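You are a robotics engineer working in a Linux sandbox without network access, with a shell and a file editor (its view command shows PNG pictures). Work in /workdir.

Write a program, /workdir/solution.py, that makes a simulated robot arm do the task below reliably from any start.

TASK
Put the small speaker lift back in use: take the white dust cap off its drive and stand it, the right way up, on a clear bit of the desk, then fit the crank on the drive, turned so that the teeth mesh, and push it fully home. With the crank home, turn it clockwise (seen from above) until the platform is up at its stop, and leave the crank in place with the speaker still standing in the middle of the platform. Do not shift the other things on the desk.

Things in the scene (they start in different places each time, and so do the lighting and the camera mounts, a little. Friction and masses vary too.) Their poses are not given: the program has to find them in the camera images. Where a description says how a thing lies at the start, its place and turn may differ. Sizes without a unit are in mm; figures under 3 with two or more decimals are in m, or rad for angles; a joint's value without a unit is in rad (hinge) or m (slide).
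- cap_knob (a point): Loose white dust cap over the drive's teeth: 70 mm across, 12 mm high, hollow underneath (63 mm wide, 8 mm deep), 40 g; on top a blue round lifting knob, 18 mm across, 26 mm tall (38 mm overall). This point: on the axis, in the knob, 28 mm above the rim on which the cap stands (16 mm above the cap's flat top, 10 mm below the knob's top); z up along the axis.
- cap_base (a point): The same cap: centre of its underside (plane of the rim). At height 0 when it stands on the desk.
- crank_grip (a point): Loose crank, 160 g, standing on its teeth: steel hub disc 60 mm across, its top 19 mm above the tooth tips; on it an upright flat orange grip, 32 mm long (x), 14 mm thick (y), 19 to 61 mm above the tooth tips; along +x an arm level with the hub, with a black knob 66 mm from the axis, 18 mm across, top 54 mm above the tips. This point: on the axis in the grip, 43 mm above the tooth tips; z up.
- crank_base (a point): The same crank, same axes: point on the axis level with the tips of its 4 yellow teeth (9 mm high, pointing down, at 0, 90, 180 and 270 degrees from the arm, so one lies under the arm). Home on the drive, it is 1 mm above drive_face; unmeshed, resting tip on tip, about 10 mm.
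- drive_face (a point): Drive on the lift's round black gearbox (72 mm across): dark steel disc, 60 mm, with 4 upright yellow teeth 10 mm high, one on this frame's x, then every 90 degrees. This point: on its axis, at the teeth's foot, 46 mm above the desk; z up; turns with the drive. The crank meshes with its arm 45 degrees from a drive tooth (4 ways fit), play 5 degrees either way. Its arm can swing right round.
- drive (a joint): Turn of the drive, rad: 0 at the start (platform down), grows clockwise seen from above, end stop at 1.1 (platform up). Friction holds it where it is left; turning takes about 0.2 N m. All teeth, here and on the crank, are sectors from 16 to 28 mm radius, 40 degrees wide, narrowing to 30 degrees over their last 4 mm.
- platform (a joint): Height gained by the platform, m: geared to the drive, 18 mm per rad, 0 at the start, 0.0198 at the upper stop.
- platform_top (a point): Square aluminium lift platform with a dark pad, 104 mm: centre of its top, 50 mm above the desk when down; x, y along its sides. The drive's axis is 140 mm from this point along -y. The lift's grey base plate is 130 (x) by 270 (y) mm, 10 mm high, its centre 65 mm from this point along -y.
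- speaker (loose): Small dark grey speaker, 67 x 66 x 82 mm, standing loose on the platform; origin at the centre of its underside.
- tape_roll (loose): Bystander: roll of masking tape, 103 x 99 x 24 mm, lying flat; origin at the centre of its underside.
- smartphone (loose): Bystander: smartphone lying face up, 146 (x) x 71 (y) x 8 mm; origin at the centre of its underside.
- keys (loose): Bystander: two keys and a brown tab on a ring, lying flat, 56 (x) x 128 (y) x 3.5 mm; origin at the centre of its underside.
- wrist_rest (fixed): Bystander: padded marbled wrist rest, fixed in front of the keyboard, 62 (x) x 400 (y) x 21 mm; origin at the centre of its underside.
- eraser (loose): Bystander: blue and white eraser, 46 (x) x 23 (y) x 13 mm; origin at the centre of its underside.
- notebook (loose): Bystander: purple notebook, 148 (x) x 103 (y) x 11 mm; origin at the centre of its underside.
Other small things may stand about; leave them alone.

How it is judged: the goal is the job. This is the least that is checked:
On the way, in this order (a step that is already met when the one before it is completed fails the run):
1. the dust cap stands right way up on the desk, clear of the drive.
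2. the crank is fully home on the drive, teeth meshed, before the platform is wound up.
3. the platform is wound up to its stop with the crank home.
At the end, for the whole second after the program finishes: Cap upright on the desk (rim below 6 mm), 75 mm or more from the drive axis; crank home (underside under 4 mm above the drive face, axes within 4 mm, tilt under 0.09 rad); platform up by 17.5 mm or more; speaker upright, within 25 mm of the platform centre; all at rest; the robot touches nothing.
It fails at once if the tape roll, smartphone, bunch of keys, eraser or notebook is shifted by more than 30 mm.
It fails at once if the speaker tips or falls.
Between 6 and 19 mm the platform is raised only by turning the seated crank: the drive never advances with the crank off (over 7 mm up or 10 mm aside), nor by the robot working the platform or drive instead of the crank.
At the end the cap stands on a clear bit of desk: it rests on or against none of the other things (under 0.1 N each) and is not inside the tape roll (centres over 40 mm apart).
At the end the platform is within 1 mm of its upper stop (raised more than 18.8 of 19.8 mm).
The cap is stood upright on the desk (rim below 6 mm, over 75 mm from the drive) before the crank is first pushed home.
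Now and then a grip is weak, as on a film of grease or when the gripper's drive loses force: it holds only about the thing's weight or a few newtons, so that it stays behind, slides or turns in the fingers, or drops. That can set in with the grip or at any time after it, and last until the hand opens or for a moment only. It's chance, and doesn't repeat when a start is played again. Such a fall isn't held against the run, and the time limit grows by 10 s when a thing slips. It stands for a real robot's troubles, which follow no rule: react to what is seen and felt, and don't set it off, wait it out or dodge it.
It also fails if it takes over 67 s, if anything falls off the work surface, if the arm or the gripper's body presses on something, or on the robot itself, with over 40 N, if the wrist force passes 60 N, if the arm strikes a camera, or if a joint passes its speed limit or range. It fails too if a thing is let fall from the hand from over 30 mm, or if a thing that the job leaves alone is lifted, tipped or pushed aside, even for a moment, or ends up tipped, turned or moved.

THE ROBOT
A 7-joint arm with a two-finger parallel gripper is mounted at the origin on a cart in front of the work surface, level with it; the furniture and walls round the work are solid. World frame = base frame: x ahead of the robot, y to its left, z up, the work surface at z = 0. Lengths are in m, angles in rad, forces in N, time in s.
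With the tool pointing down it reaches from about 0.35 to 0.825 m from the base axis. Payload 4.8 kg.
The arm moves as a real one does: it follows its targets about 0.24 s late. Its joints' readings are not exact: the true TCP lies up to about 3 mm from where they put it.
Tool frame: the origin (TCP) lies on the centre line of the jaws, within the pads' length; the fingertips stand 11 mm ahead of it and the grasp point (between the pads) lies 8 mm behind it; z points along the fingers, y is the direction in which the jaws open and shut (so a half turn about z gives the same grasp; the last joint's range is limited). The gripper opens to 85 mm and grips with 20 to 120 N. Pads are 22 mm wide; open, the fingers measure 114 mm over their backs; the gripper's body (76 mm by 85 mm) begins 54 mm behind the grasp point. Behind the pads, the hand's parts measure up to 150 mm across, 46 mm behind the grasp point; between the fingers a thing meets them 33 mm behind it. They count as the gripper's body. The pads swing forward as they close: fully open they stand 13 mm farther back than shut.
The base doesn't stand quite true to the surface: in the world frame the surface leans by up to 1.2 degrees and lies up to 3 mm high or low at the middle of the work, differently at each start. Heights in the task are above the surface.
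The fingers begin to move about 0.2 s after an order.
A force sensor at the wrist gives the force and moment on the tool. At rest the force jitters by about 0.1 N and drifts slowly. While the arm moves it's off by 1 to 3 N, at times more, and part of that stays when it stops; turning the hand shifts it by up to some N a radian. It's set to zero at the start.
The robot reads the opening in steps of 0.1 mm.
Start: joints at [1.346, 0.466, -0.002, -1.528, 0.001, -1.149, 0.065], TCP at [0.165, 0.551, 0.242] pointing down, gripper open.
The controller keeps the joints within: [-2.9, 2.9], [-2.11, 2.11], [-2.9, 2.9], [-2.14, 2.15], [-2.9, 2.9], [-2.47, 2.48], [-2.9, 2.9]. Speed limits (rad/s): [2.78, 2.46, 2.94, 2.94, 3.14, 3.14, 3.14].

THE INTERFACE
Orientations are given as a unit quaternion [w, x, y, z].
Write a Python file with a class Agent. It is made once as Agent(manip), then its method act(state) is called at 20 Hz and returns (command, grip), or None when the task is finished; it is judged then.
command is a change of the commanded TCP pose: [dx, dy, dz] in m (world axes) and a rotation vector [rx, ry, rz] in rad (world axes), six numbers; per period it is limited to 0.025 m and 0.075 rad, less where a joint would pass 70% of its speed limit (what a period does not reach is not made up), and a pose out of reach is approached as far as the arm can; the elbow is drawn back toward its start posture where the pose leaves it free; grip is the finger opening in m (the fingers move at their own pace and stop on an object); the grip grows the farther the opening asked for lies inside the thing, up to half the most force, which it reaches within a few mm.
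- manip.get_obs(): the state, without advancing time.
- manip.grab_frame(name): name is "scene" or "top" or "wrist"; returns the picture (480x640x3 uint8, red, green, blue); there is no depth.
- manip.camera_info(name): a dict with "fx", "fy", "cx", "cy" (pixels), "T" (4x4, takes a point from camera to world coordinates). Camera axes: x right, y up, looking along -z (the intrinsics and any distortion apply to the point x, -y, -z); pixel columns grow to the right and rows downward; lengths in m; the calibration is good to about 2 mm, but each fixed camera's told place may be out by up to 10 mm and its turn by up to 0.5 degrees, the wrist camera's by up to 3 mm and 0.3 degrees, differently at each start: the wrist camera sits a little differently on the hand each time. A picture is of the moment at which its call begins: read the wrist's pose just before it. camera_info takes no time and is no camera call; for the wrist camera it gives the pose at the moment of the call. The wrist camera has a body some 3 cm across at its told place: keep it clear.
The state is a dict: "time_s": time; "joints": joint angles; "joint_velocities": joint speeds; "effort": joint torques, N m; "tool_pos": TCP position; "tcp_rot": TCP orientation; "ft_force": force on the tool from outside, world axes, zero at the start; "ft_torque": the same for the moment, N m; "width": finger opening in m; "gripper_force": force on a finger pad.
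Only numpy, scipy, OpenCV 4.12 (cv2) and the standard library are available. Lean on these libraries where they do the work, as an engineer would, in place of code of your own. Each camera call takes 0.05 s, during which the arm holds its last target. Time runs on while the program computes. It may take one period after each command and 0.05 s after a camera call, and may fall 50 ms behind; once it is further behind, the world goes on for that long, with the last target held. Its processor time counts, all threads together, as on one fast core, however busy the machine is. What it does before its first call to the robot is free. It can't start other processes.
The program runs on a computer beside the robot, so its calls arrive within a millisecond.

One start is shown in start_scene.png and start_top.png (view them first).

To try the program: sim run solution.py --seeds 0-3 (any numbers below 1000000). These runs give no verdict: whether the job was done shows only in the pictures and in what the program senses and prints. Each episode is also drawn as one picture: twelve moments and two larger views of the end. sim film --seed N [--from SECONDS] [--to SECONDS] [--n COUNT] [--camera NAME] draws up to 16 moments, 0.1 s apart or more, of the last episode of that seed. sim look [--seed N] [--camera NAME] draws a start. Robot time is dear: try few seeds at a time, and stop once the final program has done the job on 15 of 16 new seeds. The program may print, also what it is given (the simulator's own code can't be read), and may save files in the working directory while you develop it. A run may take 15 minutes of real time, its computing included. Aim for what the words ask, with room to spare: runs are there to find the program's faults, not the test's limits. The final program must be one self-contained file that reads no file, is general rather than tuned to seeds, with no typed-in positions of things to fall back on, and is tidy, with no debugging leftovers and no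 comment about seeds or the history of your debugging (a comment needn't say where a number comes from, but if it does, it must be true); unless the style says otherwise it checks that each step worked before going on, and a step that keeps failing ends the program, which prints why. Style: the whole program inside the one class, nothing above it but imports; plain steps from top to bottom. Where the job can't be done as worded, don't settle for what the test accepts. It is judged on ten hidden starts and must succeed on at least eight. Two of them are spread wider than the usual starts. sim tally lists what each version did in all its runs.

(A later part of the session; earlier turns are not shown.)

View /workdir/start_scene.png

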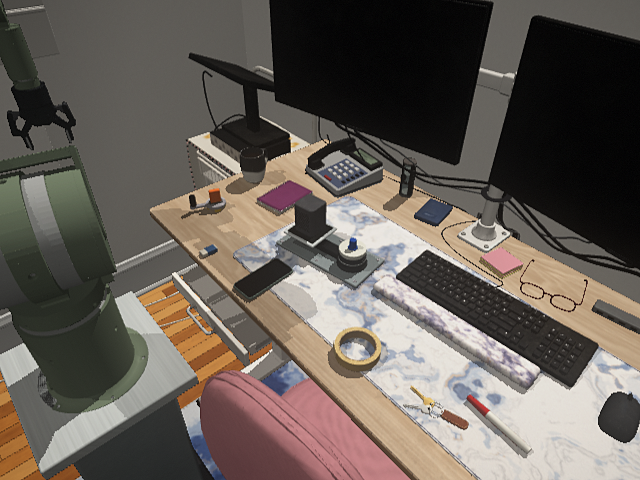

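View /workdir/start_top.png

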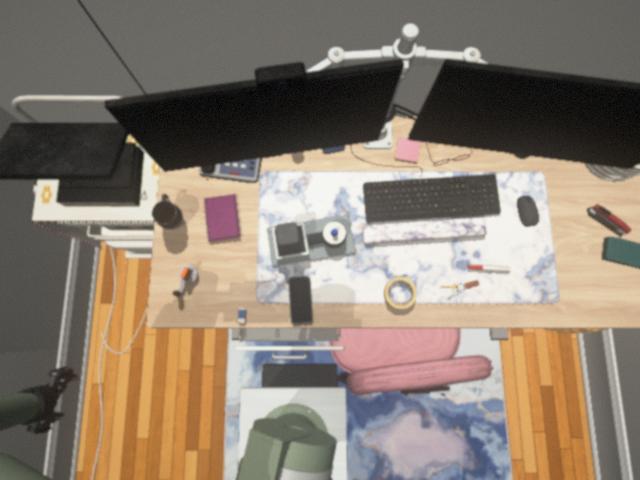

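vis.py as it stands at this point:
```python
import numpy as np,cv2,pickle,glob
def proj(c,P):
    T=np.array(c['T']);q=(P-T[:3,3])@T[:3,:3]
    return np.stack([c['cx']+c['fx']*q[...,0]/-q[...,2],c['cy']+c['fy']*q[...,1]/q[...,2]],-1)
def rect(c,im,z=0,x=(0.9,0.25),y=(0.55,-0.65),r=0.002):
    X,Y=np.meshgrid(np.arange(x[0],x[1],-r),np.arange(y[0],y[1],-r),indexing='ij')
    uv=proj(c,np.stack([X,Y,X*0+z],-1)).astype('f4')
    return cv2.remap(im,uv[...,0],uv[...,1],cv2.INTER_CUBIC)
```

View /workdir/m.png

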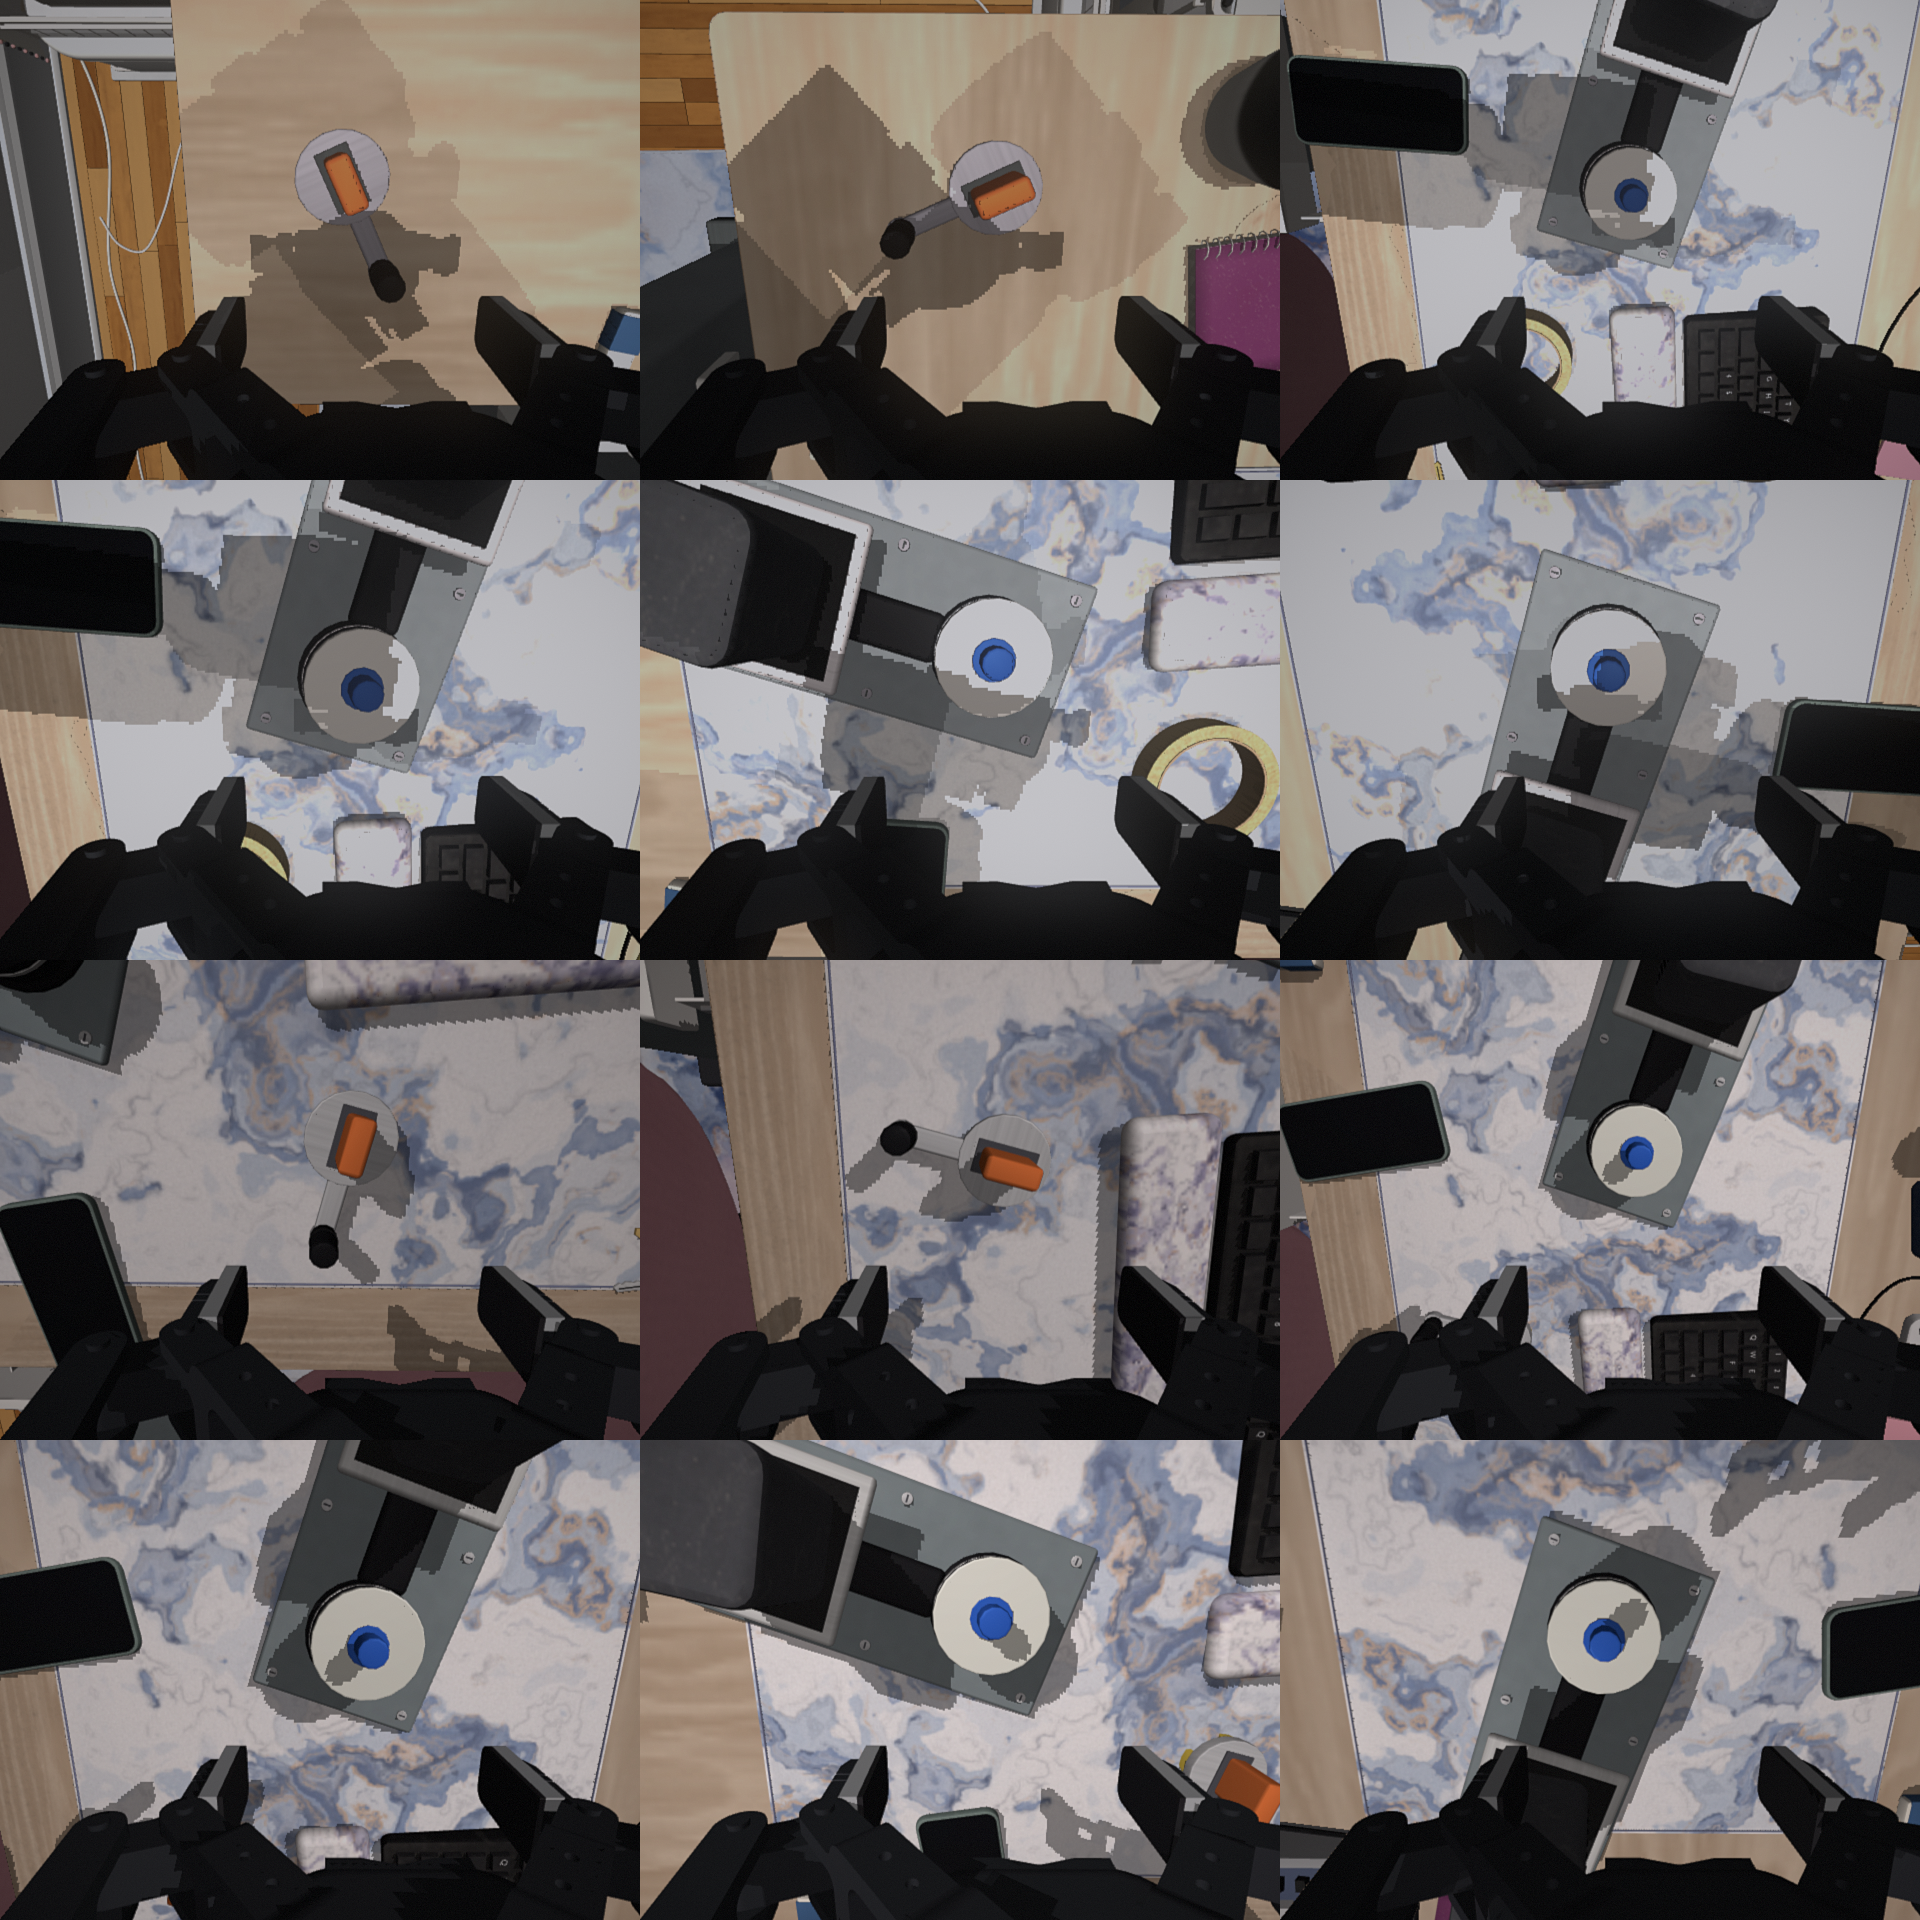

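```bash
cd /workdir; cat > t1.py <<'E'
from vis import *
from scipy.optimize import least_squares
from scipy.spatial.transform import Rotation as R
np.set_printoptions(precision=2,suppress=True,linewidth=200)
A=np.linspace(0,2*np.pi,32,endpoint=False);D=np.stack([np.cos(A),np.sin(A)])
ring=lambda r,z:np.c_[r*D.T,np.full(32,z)]
def knob(fr,fz): return np.vstack([ring(.009,.037),ring(.008,.038),ring(fr,.012),ring(fr,fz)])
def grip(c,zb): return np.vstack([ring(c,z)+[sx*(.016-c),sy*(.007-c),0] for sx in(1,-1) for sy in (1,-1) for z in (zb,.061-c*.4)])
crops=[]
for s in (4,11):
  sh,log=pickle.load(open(f'w{s}.pkl','rb'))
  for name in ('cap','crank'):
    V=[]
    for n,st,c,im in sh:
        if n!=name: continue
        r,g,b=np.moveaxis(im.astype('f4'),-1,0)
        f=(b-r)/(b+10)>.4 if n=='cap' else (r-g)/(r+10)>.33
        N,L,S,C=cv2.connectedComponentsWithStats(f.astype('u1'))
        k=max(range(1,N),key=lambda k:S[k,4]*(np.hypot(*(C[k]-[345,190]))<50))
        pts=np.argwhere(L==k)[:,::-1]
        V.append((c,(pts@D).max(0),R.from_quat(st['tcp_rot'],scalar_first=True).as_matrix()))
        u,v=C[k].astype(int); cr=im[v-50:v+50,u-50:u+50]; cr=cv2.resize(cr,None,fx=3,fy=3,interpolation=0)
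        cs,_=cv2.findContours(cv2.resize((L==k).astype('u1')[v-50:v+50,u-50:u+50],None,fx=3,fy=3,interpolation=0),0,1); cv2.drawContours(cr,cs,-1,(0,255,0)); crops.append(cr)
        print(im[v,u],end='')
    def res(x):
        M=knob(x[6],x[7]) if name=='cap' else grip(x[6]/4,x[7]+.008)
        P=R.from_euler('z',x[3]).apply(M)+x[:3]
        o=[(proj(c,P-Rt@[x[4],x[5],0])@D).max(0)-h for c,h,Rt in V]
        return np.r_[np.concatenate(o),x[4:6]/.01,(x[6]-.012)/.01,(x[7]-.014)/.01]
    x0={(4,'cap'):[.594,-.104,.048,0],(4,'crank'):[.498,.35,0,.4],(11,'cap'):[.626,-.06,.048,0],(11,'crank'):[.502,-.248,0,-.2]}[s,name]
    o=least_squares(res,x0+[0,0,.012,.014],x_scale=[.001]*3+[.02]+[.001]*4)
    print('\n',s,name,o.x*1e3,o.fun.std())
    for r in o.fun[:-4].reshape(-1,32): print('   ',D@r/16,r.mean())
cv2.imwrite('m.png',np.vstack([np.hstack(crops[:6]),np.hstack(crops[6:])])[...,::-1])
E
python3 t1.py
cat > t2.py <<'E'
from vis import *
o=[]
for f in sorted(glob.glob('st/*')):
    d=pickle.load(open(f,'rb'))
    m=[]
    for c,sg in (('top',1.5),('scene',1.5)):
        im=rect(*d[c]); L=np.log(cv2.GaussianBlur(im.astype('f4'),(0,0),sg)+10)
        L=np.dstack([L,2*(L[...,0]-L[...,2])])
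        g=np.hypot(cv2.Sobel(L,-1,1,0),cv2.Sobel(L,-1,0,1)).max(2)/8
        m.append(g)
    v=rect(*d['top'])//2
    v[m[0]>.02,0]=255; v[m[1]>.03,2]=255
    o.append(v)
cv2.imwrite('m2.png',np.vstack([np.hstack(o[i:i+3]) for i in range(0,12,3)])[...,::-1])
E
python3 t2.py
```

View /workdir/m.png

View /workdir/m2.png

```text
[38 55 92][38 55 92][ 65 101 173][ 49  71 116]
 4 cap [ 605.23 -108.64   43.07 1472.58   -0.09    0.17   12.35   17.62] 0.40443991282148856
    [0.31 0.18] 0.3494392045390027
    [-0.15 -0.31] 0.014772607947274863
    [0.06 0.25] -0.14558909618400995
    [-0.17 -0.1 ] 0.012558933115691007
[170 104  57][171 108  59]
 4 crank [507.91 352.7   -8.77 408.38   0.43  -0.15  14.04  19.03] 0.3762270422850854
    [-0.01 -0.01] 0.17581923645935527
    [ 0.02 -0.01] -0.15660116671042074
[ 41  78 156][ 39  75 150][ 48  89 176][ 40  77 153]
 11 cap [ 640.48  -61.64   38.59 1522.77    3.13   -1.44   12.49   17.43] 0.38022280076899956
    [0.13 0.17] 0.2640643980163303
    [ 0.15 -0.11] 0.08240429367438673
    [-0.29  0.22] -0.08397970166445873
    [ 0.03 -0.26] -0.08923420455491715
[158  79  40][166  84  44]
 11 crank [ 515.55 -251.28   -7.19 -258.51    2.52   -1.15   13.91   18.17] 0.25104226941666585
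    [-0.01  0.01] -0.04307253870272998
    [-0.  0.] 0.08971099835759794
```

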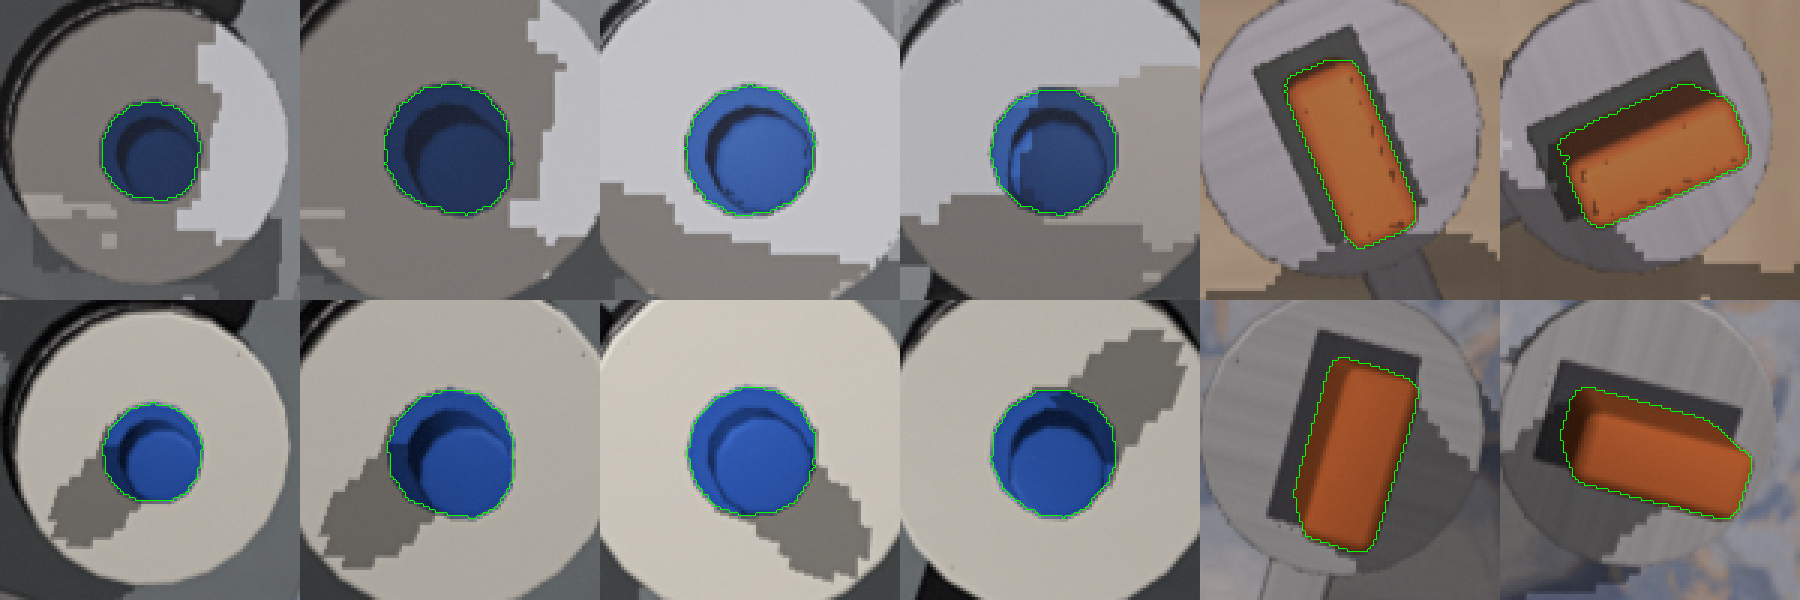

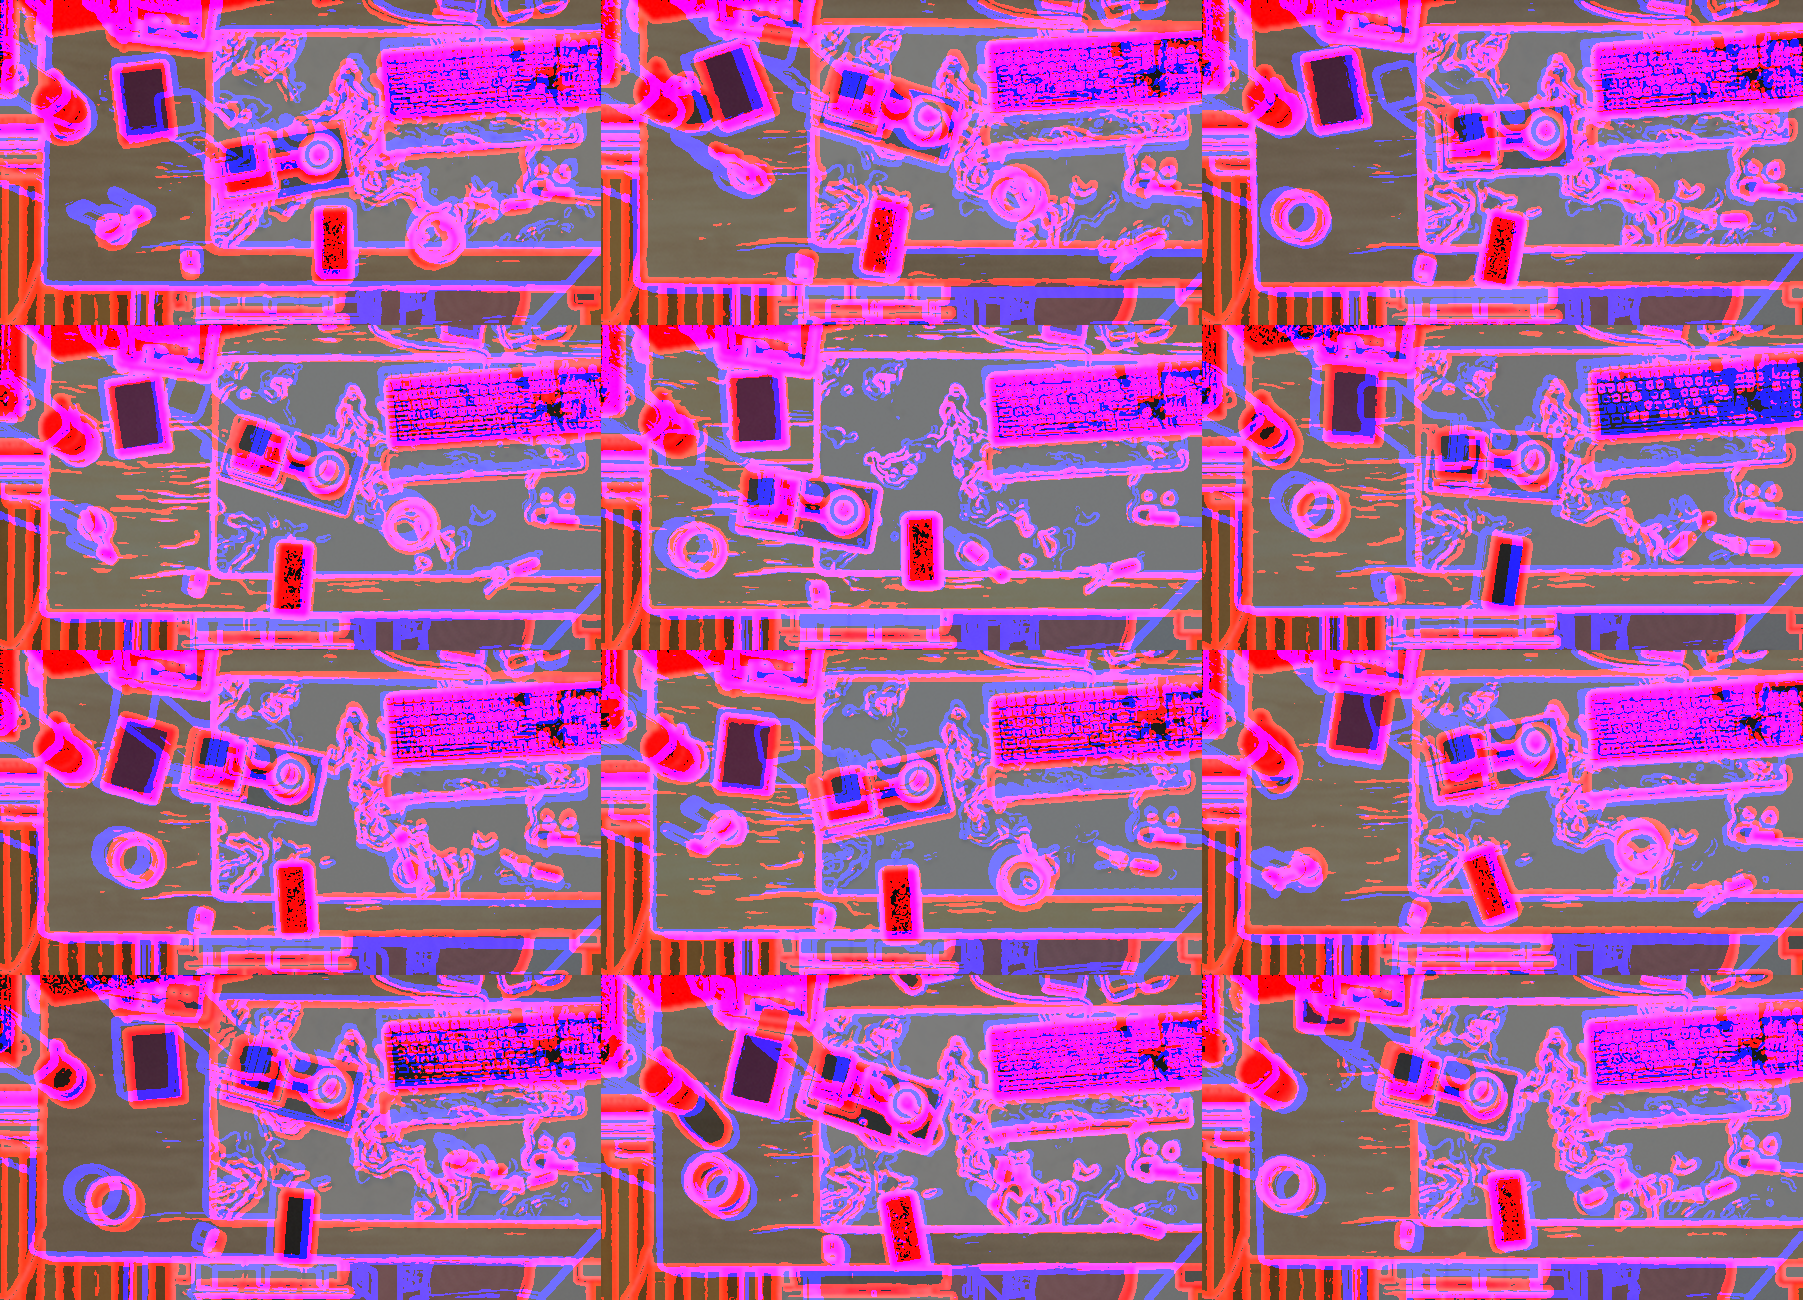

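```bash
cd /workdir; cat > solution.py <<'E'
import cv2
import numpy as np
from scipy.optimize import least_squares
from scipy.spatial.transform import Rotation


class Agent:
    """Uncaps the speaker lift, fits its crank and winds it up.

    The steps are generators that yield one (command, grip) per period.
    A pose is [x, y, z, yaw]; the tool always points down.
    """

    DT = 0.05
    CELL = 0.002                 # side of a cell in the desk maps
    MAP_X = (0.28, 0.86)         # the maps cover the arm's reach over the desk
    MAP_Y = (-0.66, 0.66)
    TRAVEL_Z = 0.185             # the fingertips clear the raised speaker
    CARRY_Z = 0.078              # a carried thing's underside clears the rest
    OPEN = 0.050
    CAP_TCP = 0.032              # TCP above the cap's rim when it is held
    CRANK_TCP = 0.041            # TCP above the crank's tooth tips when it is held
    STROKE = 1.1
    PLAY = np.radians(5)

    def __init__(self, manip):
        cv2.setNumThreads(1)
        self.manip = manip
        angles = np.linspace(0, 2 * np.pi, 32, endpoint=False)
        self.rays = np.array([np.cos(angles), np.sin(angles)])
        self.shapes = self.make_shapes()
        self.map_xy = np.stack(np.meshgrid(np.arange(*self.MAP_X, self.CELL),
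                                           np.arange(*self.MAP_Y, self.CELL), indexing="ij"), -1)
        self.mount = np.zeros(2)     # error of the wrist camera's place along tool x and y
        self.state = manip.get_obs()
        self.target = np.r_[self.state["tool_pos"], self.yaw_of(self.state)]
        self.target_rot = self.rotation_of(self.state)
        self.grip = 0.085
        self.steps = self.job()

    def act(self, state):
        self.state = state
        try:
            return next(self.steps, None)
        except RuntimeError as why:
            print("Stopped:", why)
            return None

    # ------------------------------------------------------------------ the job

    def job(self):
        yield from self.wait(1)
        pictures = self.fixed_pictures()
        cap = self.spot_in_maps(pictures, "cap")[0]
        cranks = self.spot_in_maps(pictures, "crank")
        spot = self.clear_spot(pictures, cap)
        self.speaker = self.find_speaker(pictures, cap)
        print(cap, cranks, spot, self.speaker)
        cap = yield from self.calibrate_on(cap)
        print('cap', cap, self.mount)
        drive = np.r_[cap[:2], cap[2] - 0.002, 0]
        yield from self.grasp(cap, self.CAP_TCP)
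        self.snapshot()
        yield from self.carry(spot, self.target[3], drive[2] + 0.032 + self.CAP_TCP)
        self.snapshot()
        floor = drive[2] - 0.046 + self.CAP_TCP
        yield from self.move(np.r_[spot, floor + 0.016, self.target[3]])
        yield from self.lower(floor - 0.02, 4)
        print('cap down', self.tool() - [0, 0, self.CAP_TCP, 0])
        yield from self.release()
        cap = yield from self.measure("cap", np.r_[spot, 0, 0])
        print('cap', cap)
        drive = yield from self.measure("drive", drive)
        print('drive', drive)
        crank = yield from self.measure("crank", cranks[0])
        print('crank', crank)
        yield from self.grasp(crank, self.CRANK_TCP)
        self.snapshot()
        yaw = self.nearest(drive[3] + np.pi / 4, np.pi / 2, 0.5)
        yield from self.carry(drive[:2], yaw, drive[2] + 0.030 + self.CRANK_TCP)
        self.snapshot()
        yield from self.move(np.r_[drive[:2], drive[2] + 0.015 + self.CRANK_TCP, yaw])
        yield from self.settle()
        yield from self.lower(drive[2] + self.CRANK_TCP - 0.01, 12)
        print('crank down', self.tool() - [0, 0, self.CRANK_TCP, 0])
        self.snapshot()
        yield from self.wait(8)
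        zero = self.state["ft_torque"][2]
        while self.state["ft_torque"][2] - zero < 0.7 and self.target[3] > yaw - 1.4:
            yield self.command(self.target - [0, 0, 0, 0.025 if self.target[3] > yaw - 1 else 0.01])
        print('turned', yaw - self.tool()[3])
        yield self.command(np.r_[self.target[:3], self.tool()[3] + 0.02])
        yield from self.wait(8)
        yield from self.release()
        crank = yield from self.measure("crank", np.r_[drive[:3], 0])
        print('crank', crank, crank - drive, yaw)

    # ------------------------------------------------------------------ handling

    def calibrate_on(self, cap):
        views = []
        for yaw in (1.4, -0.1):
            yield from self.travel(self.camera_over(cap, yaw, self.TRAVEL_Z))
            views.append(self.snapshot())
            cap = self.fit("cap", views[-1:], cap)
        self.grip = self.OPEN
        yield from self.move(np.r_[cap[:2], cap[2] + 0.075, yaw])
        yield from self.settle()
        return self.fit("cap", views + [self.snapshot()], cap, calibrate=True)

    def measure(self, kind, guess):
        yaw = self.target[3]
        self.grip = 0.085
        height = max(guess[2] + 0.13, 0.14)
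        yield from self.travel(self.camera_over(guess, yaw, height))
        views = [self.snapshot()]
        pose = self.fit(kind, views, guess)
        if kind == "crank":
            yaw = self.nearest(pose[3], np.pi, np.arctan2(pose[1], pose[0]))
        if kind != "drive":
            self.grip = self.OPEN
        yield from self.move(np.r_[pose[:2], pose[2] + 0.095, yaw])
        yield from self.settle()
        return self.fit(kind, views + [self.snapshot()], pose)

    def grasp(self, pose, height):
        yaw = self.nearest(pose[3], np.pi, self.target[3]) if height == self.CRANK_TCP else self.target[3]
        yield from self.move(np.r_[pose[:2], pose[2] + height, yaw], speed=0.15)
        yield from self.settle()
        self.grip = 0.0
        yield from self.wait(20)

    def release(self):
        self.grip = self.OPEN
        yield from self.wait(14)
        yield from self.move(self.target + [0, 0, 0.06, 0])

    def carry(self, xy, yaw, z):
        yield from self.move(np.r_[self.target[:2], z, self.target[3]], speed=0.15)
        yield from self.wait(4)
        route = self.round_speaker(self.target[:2], xy)
        yield from self.move(np.r_[xy, z, yaw], via=[np.r_[p, z] for p in route])
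        yield from self.settle()

    def lower(self, lowest, force):
        yield from self.wait(6)
        zero = np.array(self.state["ft_force"])
        while self.target[2] > lowest:
            if self.state["ft_force"][2] - zero[2] > force:
                yield self.command(np.r_[self.target[:2], self.tool()[2], self.target[3]])
                return True
            yield self.command(self.target - [0, 0, 0.0006, 0])
        return False

    # ------------------------------------------------------------------ motion

    @staticmethod
    def rotation_of(state):
        return Rotation.from_quat(state["tcp_rot"], scalar_first=True)

    def yaw_of(self, state):
        x = self.rotation_of(state).apply([1, 0, 0])
        return np.arctan2(x[1], x[0])

    @staticmethod
    def nearest(angle, period, to):
        """The angle, give or take whole periods, that lies nearest to another."""
        return angle + period * np.round((to - angle) / period)

    def tool(self):
        return np.r_[self.state["tool_pos"], self.nearest(self.yaw_of(self.state), 2 * np.pi, self.target[3])]

    def command(self, pose):
        rot = Rotation.from_euler("xz", [np.pi, pose[3]])
        change = np.r_[pose[:3] - self.target[:3], (rot * self.target_rot.inv()).as_rotvec()]
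        self.target, self.target_rot = np.array(pose), rot
        return change, self.grip

    def wait(self, periods):
        for _ in range(periods):
            yield self.command(self.target)

    def move(self, goal, via=(), speed=0.42):
        """Follows straight lines through the via points, easing in and out."""
        path = np.array([self.target[:3], *via, goal[:3]])
        run = np.r_[0, np.cumsum(np.linalg.norm(np.diff(path, axis=0), axis=1) + 1e-9)]
        yaw, turn = self.target[3], goal[3] - self.target[3]
        swing = np.arctan2(goal[1], goal[0]) - np.arctan2(path[0, 1], path[0, 0])
        time = np.pi / 2 * max(run[-1] / speed, abs(turn) / 1.4, abs(turn - swing) / 1.7)
        count = int(max(time, 2.2 * np.sqrt(run[-1] / 2), 0.2) / self.DT) + 1
        for part in (1 - np.cos(np.linspace(0, np.pi, count + 1)[1:])) / 2:
            place = [np.interp(part * run[-1], run, axis) for axis in path.T]
            yield self.command(np.r_[place, yaw + part * turn])

    def settle(self, tolerance=0.001):
        calm = 0
        for _ in range(30):
            yield from self.wait(1)
            error = self.tool() - self.target
            calm = calm + 1 if np.linalg.norm(error[:3]) < tolerance and abs(error[3]) < 10 * tolerance else 0
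            if calm == 3:
                return
        print('unsettled', error)

    def travel(self, goal):
        """Moves the empty hand over the top of everything."""
        start = self.target[:3]
        if np.linalg.norm(goal[:2] - start[:2]) > 0.1:
            via = [np.r_[p[:2], max(p[2], self.TRAVEL_Z)] for p in (start, goal)]
        else:
            via = [np.r_[start[:2], max(start[2], goal[2])]]
        yield from self.move(goal, via)
        yield from self.settle(0.004)

    def round_speaker(self, start, end, radius=0.135):
        """Via points of the shortest way that passes the speaker on the robot's side."""
        front = np.arctan2(*-self.speaker[::-1])
        ends = np.array([start, end]) - self.speaker
        bearing = self.nearest(np.arctan2(ends[:, 1], ends[:, 0]), 2 * np.pi, front)
        tangent = np.arccos(np.minimum(radius / np.linalg.norm(ends, axis=1), 1))
        if abs(bearing[1] - bearing[0]) <= tangent.sum():
            return []
        side = np.sign(bearing[1] - bearing[0])
        arc = np.linspace(bearing[0] + side * tangent[0], bearing[1] - side * tangent[1], 12)
        return self.speaker + radius * np.c_[np.cos(arc), np.sin(arc)]

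    def camera_over(self, pose, yaw, z):
        """The tool pose that puts the wrist camera above a thing."""
        camera = np.array(self.manip.camera_info("wrist")["T"])[:3, 3] - self.state["tool_pos"]
        offset = Rotation.from_euler("z", yaw - self.tool()[3]).apply(camera)
        return np.r_[pose[:2] - offset[:2], z, yaw]

    # ------------------------------------------------------------------ the fixed cameras

    @staticmethod
    def project(camera, points):
        T = np.asarray(camera["T"])
        p = (points - T[:3, 3]) @ T[:3, :3]
        return np.stack([camera["cx"] - camera["fx"] * p[..., 0] / p[..., 2],
                         camera["cy"] + camera["fy"] * p[..., 1] / p[..., 2]], -1)

    @staticmethod
    def tint(image, kind):
        """How strongly each pixel has the colour that marks a thing, in light or shade."""
        r, g, b = cv2.split(image.astype(np.float32))
        if kind == "cap":
            return (b - np.maximum(r, 1.5 * g - 0.5 * b)) / (b + 10)
        if kind == "crank":
            return np.minimum(r - g, 2 * (g - b)) / (r + 10)
        return (np.minimum(r, g) - b) / (r + 20)

    def fixed_pictures(self):
        return [(self.manip.camera_info(name), self.manip.grab_frame(name)) for name in ("top", "scene")]

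    def desk_map(self, picture, z):
        """A picture as seen from straight above, true for things at height z."""
        camera, image = picture
        pixels = self.project(camera, np.dstack([self.map_xy, np.full(self.map_xy.shape[:2], z)]))
        return cv2.remap(image, pixels.astype(np.float32), None, cv2.INTER_LINEAR).astype(np.float32)

    def spot_in_maps(self, pictures, kind, z=None):
        """Rough poses, likeliest first, where both fixed cameras see a thing's colour."""
        z = {"cap": 0.048, "crank": 0.0}[kind] if z is None else z
        mark = {"cap": 0.027, "crank": 0.05}[kind]
        top, scene = [cv2.GaussianBlur(self.tint(self.desk_map(p, z + mark) + 10, kind), (0, 0), 2.5)
                      for p in pictures]
        score = top + cv2.dilate(scene, np.ones((21, 21), np.uint8))
        found = []
        for _ in range(3):
            xy = self.map_xy.reshape(-1, 2)[score.argmax()]
            found.append(np.r_[xy, z, 0])
            score[np.linalg.norm(self.map_xy - xy, axis=-1) < 0.06] = -1
        return found

    def find_speaker(self, pictures, cap):
        """Turns a plan of the lift about the drive until it matches the top view."""
        x, y = np.meshgrid(np.arange(-0.06, 0.061, 0.004), np.arange(0.04, 0.19, 0.004))
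        side = np.maximum(abs(x), abs(y - 0.14))
        plan = np.select([side < 0.045, side < 0.053, (abs(x) < 0.018) & (y < 0.09)], [0.1, 1.0, 0.1], 0.6)
        camera, image = pictures[0]
        grey = cv2.cvtColor(image, cv2.COLOR_RGB2GRAY)
        points = np.c_[x.ravel(), y.ravel(), np.zeros(x.size)]
        turns = Rotation.from_euler("z", np.arange(0, 360, 3), degrees=True)
        match = []
        for turn in turns:
            pixels = self.project(camera, turn.apply(points) + cap[:3]).astype(np.float32)
            seen = cv2.remap(grey, pixels[None], None, cv2.INTER_LINEAR)
            match.append(np.corrcoef(seen.ravel(), plan.ravel())[0, 1])
        return cap[:2] + turns[int(np.nanargmax(match))].apply([0, 0.14, 0])[:2]

    def clear_spot(self, pictures, cap):
        """The middle of a wide, plain, light patch of desk; bare wood is preferred to the mat."""
        maps = [self.desk_map(p, 0.0) for p in pictures]
        plain = np.ones(self.map_xy.shape[:2], bool)
        for image in maps:
            log = np.log(cv2.GaussianBlur(image, (0, 0), 1.5) + 10)
            log = np.dstack([log, 1.3 * (log[..., 0] - log[..., 2])])
            plain &= np.hypot(cv2.Sobel(log, -1, 1, 0), cv2.Sobel(log, -1, 0, 1)).max(2) / 8 < 0.033
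        red, green, blue = cv2.split(cv2.GaussianBlur(maps[0], (0, 0), 2))
        plain &= green > 0.55 * np.percentile(green, 90)
        room = cv2.distanceTransform(np.pad(plain, 1).astype(np.uint8), cv2.DIST_L2, 5)[1:-1, 1:-1] * self.CELL
        reach = np.linalg.norm(self.map_xy, axis=-1)
        away = np.linalg.norm(self.map_xy - cap[:2], axis=-1)
        usable = (room > 0.045) & (reach > 0.42) & (reach < 0.74) & (away > 0.12)
        if not usable.any():
            raise RuntimeError("there is no clear bit of desk for the cap")
        score = np.minimum(room, 0.08) + 0.015 * (red > 1.15 * blue) - 0.03 * away
        self.dbg = plain, room
        return self.map_xy[usable][score[usable].argmax()]

    # ------------------------------------------------------------------ the wrist camera

    def make_shapes(self):
        """Per thing: its coloured convex parts as points, their symmetry and the least tint."""
        def ring(radius, z, x=0.0, y=0.0):
            return np.c_[radius * self.rays.T + [x, y], np.full(self.rays.shape[1], z)]

        def sector(middle, width, z):
            angles = np.radians(middle + np.linspace(-width / 2, width / 2, 7))
            return np.vstack([np.c_[r * np.cos(angles), r * np.sin(angles), np.full(7, z)] for r in (0.016, 0.028)])

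        knob = np.vstack([ring(0.0125, 0.012), ring(0.0125, 0.016), ring(0.009, 0.037), ring(0.008, 0.038)])
        grip = np.vstack([ring(0.003, z, x, y) for z in (0.026, 0.060) for x in (-0.013, 0.013) for y in (-0.004, 0.004)])
        teeth = [np.vstack([sector(a, 40, 0), sector(a, 40, 0.006), sector(a, 30, 0.010)]) for a in (0, 90, 180, 270)]
        return {"cap": ([knob], 1, 0.38), "crank": ([grip], 2, 0.33), "drive": (teeth, 4, 0.35)}

    def snapshot(self):
        state, camera = self.manip.get_obs(), self.manip.camera_info("wrist")
        return camera, self.manip.grab_frame("wrist"), self.rotation_of(state).as_matrix()[:, :2]

    def outlines(self, kind, view, pose):
        """Pixel outlines of the blobs of a thing's colour and size that lie nearest to a pose."""
        parts, _, least = self.shapes[kind]
        camera, image, _ = view
        area = cv2.contourArea(cv2.convexHull(self.project(camera, parts[0] + pose[:3]).astype(np.float32)))
        middle = self.project(camera, np.vstack(parts).mean(0) + pose[:3])
        mask = (self.tint(image, kind) > least).astype(np.uint8)
        mask = cv2.morphologyEx(mask, cv2.MORPH_OPEN, np.ones((3, 3), np.uint8))
        blobs = [c[:, 0] for c in cv2.findContours(mask, cv2.RETR_EXTERNAL, cv2.CHAIN_APPROX_NONE)[0]
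                 if 0.35 < cv2.contourArea(c) / area < 2.5]
        return sorted(blobs, key=lambda c: np.linalg.norm(c.mean(0) - middle))[:len(parts)]

    def fit(self, kind, views, guess, calibrate=False):
        """The upright pose whose silhouette matches the blobs in all views, or None."""
        parts, symmetry, _ = self.shapes[kind]
        blobs = [self.outlines(kind, view, guess) for view in views]
        if any(len(found) < len(parts) for found in blobs):
            return None

        # A first pose, from the first view's outlines cast onto the level of the parts.
        level = guess[2] + parts[0][:, 2].mean()
        square = np.array([[0, 0], [0, 0.1], [0.1, 0], [0.1, 0.1]]) + guess[:2]
        to_level, _ = cv2.findHomography(self.project(views[0][0], np.c_[square, np.full(4, level)]), square)
        points = cv2.perspectiveTransform(np.vstack(blobs[0])[None].astype(float), to_level)[0]
        centre = points.mean(0)
        yaw = np.angle((((points - centre) @ [1, 1j]) ** symmetry).sum()) / symmetry
        first = np.r_[centre, guess[2], yaw]

        def silhouettes(pose, mount, view):
            camera, _, axes = view
            turn = Rotation.from_euler("z", pose[3]).as_matrix()
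            return [self.project(camera, part @ turn.T + pose[:3] - axes @ mount) for part in parts]

        # Outlines are compared by how far they extend along each of the rays.
        seen = [[(min(found, key=lambda c: np.linalg.norm(c.mean(0) - s.mean(0))) @ self.rays).max(0)
                 for s in silhouettes(first, self.mount, view)] for view, found in zip(views, blobs)]

        def misfit(x):
            pose, rim, mount = x[:4], x[4], x[5:]
            drawn = [[(s @ self.rays).max(0) for s in silhouettes(pose, mount, view)] for view in views]
            return np.r_[(np.array(drawn) + rim - seen).ravel(), rim, (pose[2] - guess[2]) / 0.02, (pose[3] - yaw),
                         (mount - self.mount) / (0.01 if calibrate else 1e-6)]

        best = least_squares(misfit, np.r_[first, 0, self.mount], loss="soft_l1", max_nfev=25,
                             x_scale=[1e-3, 1e-3, 1e-3, 0.03, 1, 1e-3, 1e-3])
        print('   fit', kind, len(views), best.x, 'rms %.2f' % best.fun.std(), best.nfev, self.state['time_s'])
        if calibrate:
            self.mount = best.x[5:]
        return best.x[:4]
E
cat > dev.py <<'E'
import sys,pickle,numpy as np,os
sys.path.insert(0,'/workdir')
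import solution
np.set_printoptions(precision=4,suppress=True,linewidth=200)
class Agent(solution.Agent):
    def __init__(s,m):
        s.L=[];s.S=[];s.F=[];super().__init__(m)
    def snapshot(s):
        v=super().snapshot(); s.S.append((s.state['time_s'],v,dict(s.state))); return v
    def fixed_pictures(s):
        v=super().fixed_pictures(); s.F.append(v); return v
    def act(s,st):
        s.L.append((dict(st),s.target.copy(),s.grip))
        r=None
        try: r=super().act(st)
        finally:
            if r is None: pickle.dump((s.L,s.S,s.F),open('/workdir/last.pkl','wb'))
        return r
E
cat > go.sh <<'E'
mkdir -p logs
for s in "$@"; do rm -f last.pkl; sim run ${P:-dev.py} --seeds $s | grep -v '^1 run'; mv last.pkl logs/$s.pkl; done
E
cat > t3.py <<'E'
from vis import *
import solution,time
np.set_printoptions(precision=3,suppress=True,linewidth=200)
class M:
    def get_obs(s): return dict(tool_pos=np.zeros(3),tcp_rot=[0,1,0,0])
a=solution.Agent(M());o=[]
for f in sorted(glob.glob('st/*')):
    d=pickle.load(open(f,'rb'));p=[d['top'],d['scene']];t=time.time()
    cap=a.spot_in_maps(p,'cap')[0];cr=a.spot_in_maps(p,'crank');sp=a.clear_spot(p,cap);sk=a.find_speaker(p,cap)
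    print(f,cap,cr[0],sp,sk,time.time()-t,a.dbg[1][int((sp[0]-.28)/.002),int((sp[1]+.66)/.002)])
    v=a.desk_map(p[0],0).astype('u1');v[~a.dbg[0]]//=2
    px=lambda q:(int((q[1]+.66)/.002),int((q[0]-.28)/.002))
    for q,c in((cap,(0,0,255)),(cr[0],(255,0,0)),(sp,(0,255,0)),(sk,(255,0,255))): cv2.circle(v,px(q),17,c,2)
    for q in a.__setattr__('speaker',sk) or a.round_speaker(cap[:2],sp): cv2.circle(v,px(q),2,(0,255,0),-1)
    o.append(v[::-1,::-1])
cv2.imwrite('m.png',np.vstack([np.hstack(o[i:i+3]) for i in range(0,12,3)])[...,::-1])
E
python3 t3.py
```

View /workdir/m.png

```text
st/s01.pkl [ 0.578 -0.086  0.048  0.   ] [0.436 0.32  0.    0.   ] [0.56 0.38] [0.556 0.052] 0.139509916305542 0.058331795
st/s02.pkl [ 0.65  -0.102  0.048  0.   ] [0.546 0.248 0.    0.   ] [0.444 0.334] [0.693 0.031] 0.11267209053039551 0.08029459
st/s03.pkl [ 0.622 -0.134  0.048  0.   ] [ 0.51  -0.324  0.     0.   ] [0.476 0.218] [0.622 0.006] 0.10799407958984375 0.0751814
st/s04.pkl [ 0.594 -0.104  0.048  0.   ] [0.498 0.35  0.    0.   ] [0.564 0.212] [0.637 0.029] 0.11266493797302246 0.080000006
st/s05.pkl [0.518 0.058 0.048 0.   ] [ 0.44  -0.194  0.     0.   ] [ 0.528 -0.436] [0.54  0.196] 0.11338210105895996 0.06836279
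st/s06.pkl [ 0.616 -0.112  0.048  0.   ] [ 0.456 -0.396  0.     0.   ] [0.412 0.376] [0.631 0.027] 0.1090850830078125 0.07310079
st/s07.pkl [ 0.634 -0.032  0.048  0.   ] [ 0.456 -0.268  0.     0.   ] [0.402 0.39 ] [0.663 0.105] 0.10938477516174316 0.066
st/s08.pkl [ 0.622 -0.084  0.048  0.   ] [0.536 0.29  0.    0.   ] [0.422 0.294] [0.6   0.054] 0.11974978446960449 0.0791814
st/s09.pkl [ 0.696 -0.112  0.048  0.   ] [0.464 0.33  0.    0.   ] [0.59 0.27] [0.674 0.026] 0.11108589172363281 0.080393806
st/s10.pkl [ 0.658 -0.112  0.048  0.   ] [ 0.516 -0.37   0.     0.   ] [0.558 0.222] [0.694 0.023] 0.12086796760559082 0.080000006
st/s11.pkl [ 0.626 -0.06   0.048  0.   ] [ 0.5   -0.248  0.     0.   ] [0.464 0.18 ] [0.676 0.071] 0.12016081809997559 0.057968996
st/s12.pkl [ 0.646 -0.014  0.048  0.   ] [ 0.448 -0.222  0.     0.   ] [0.548 0.212] [0.682 0.121] 0.12578105926513672 0.080000006
```

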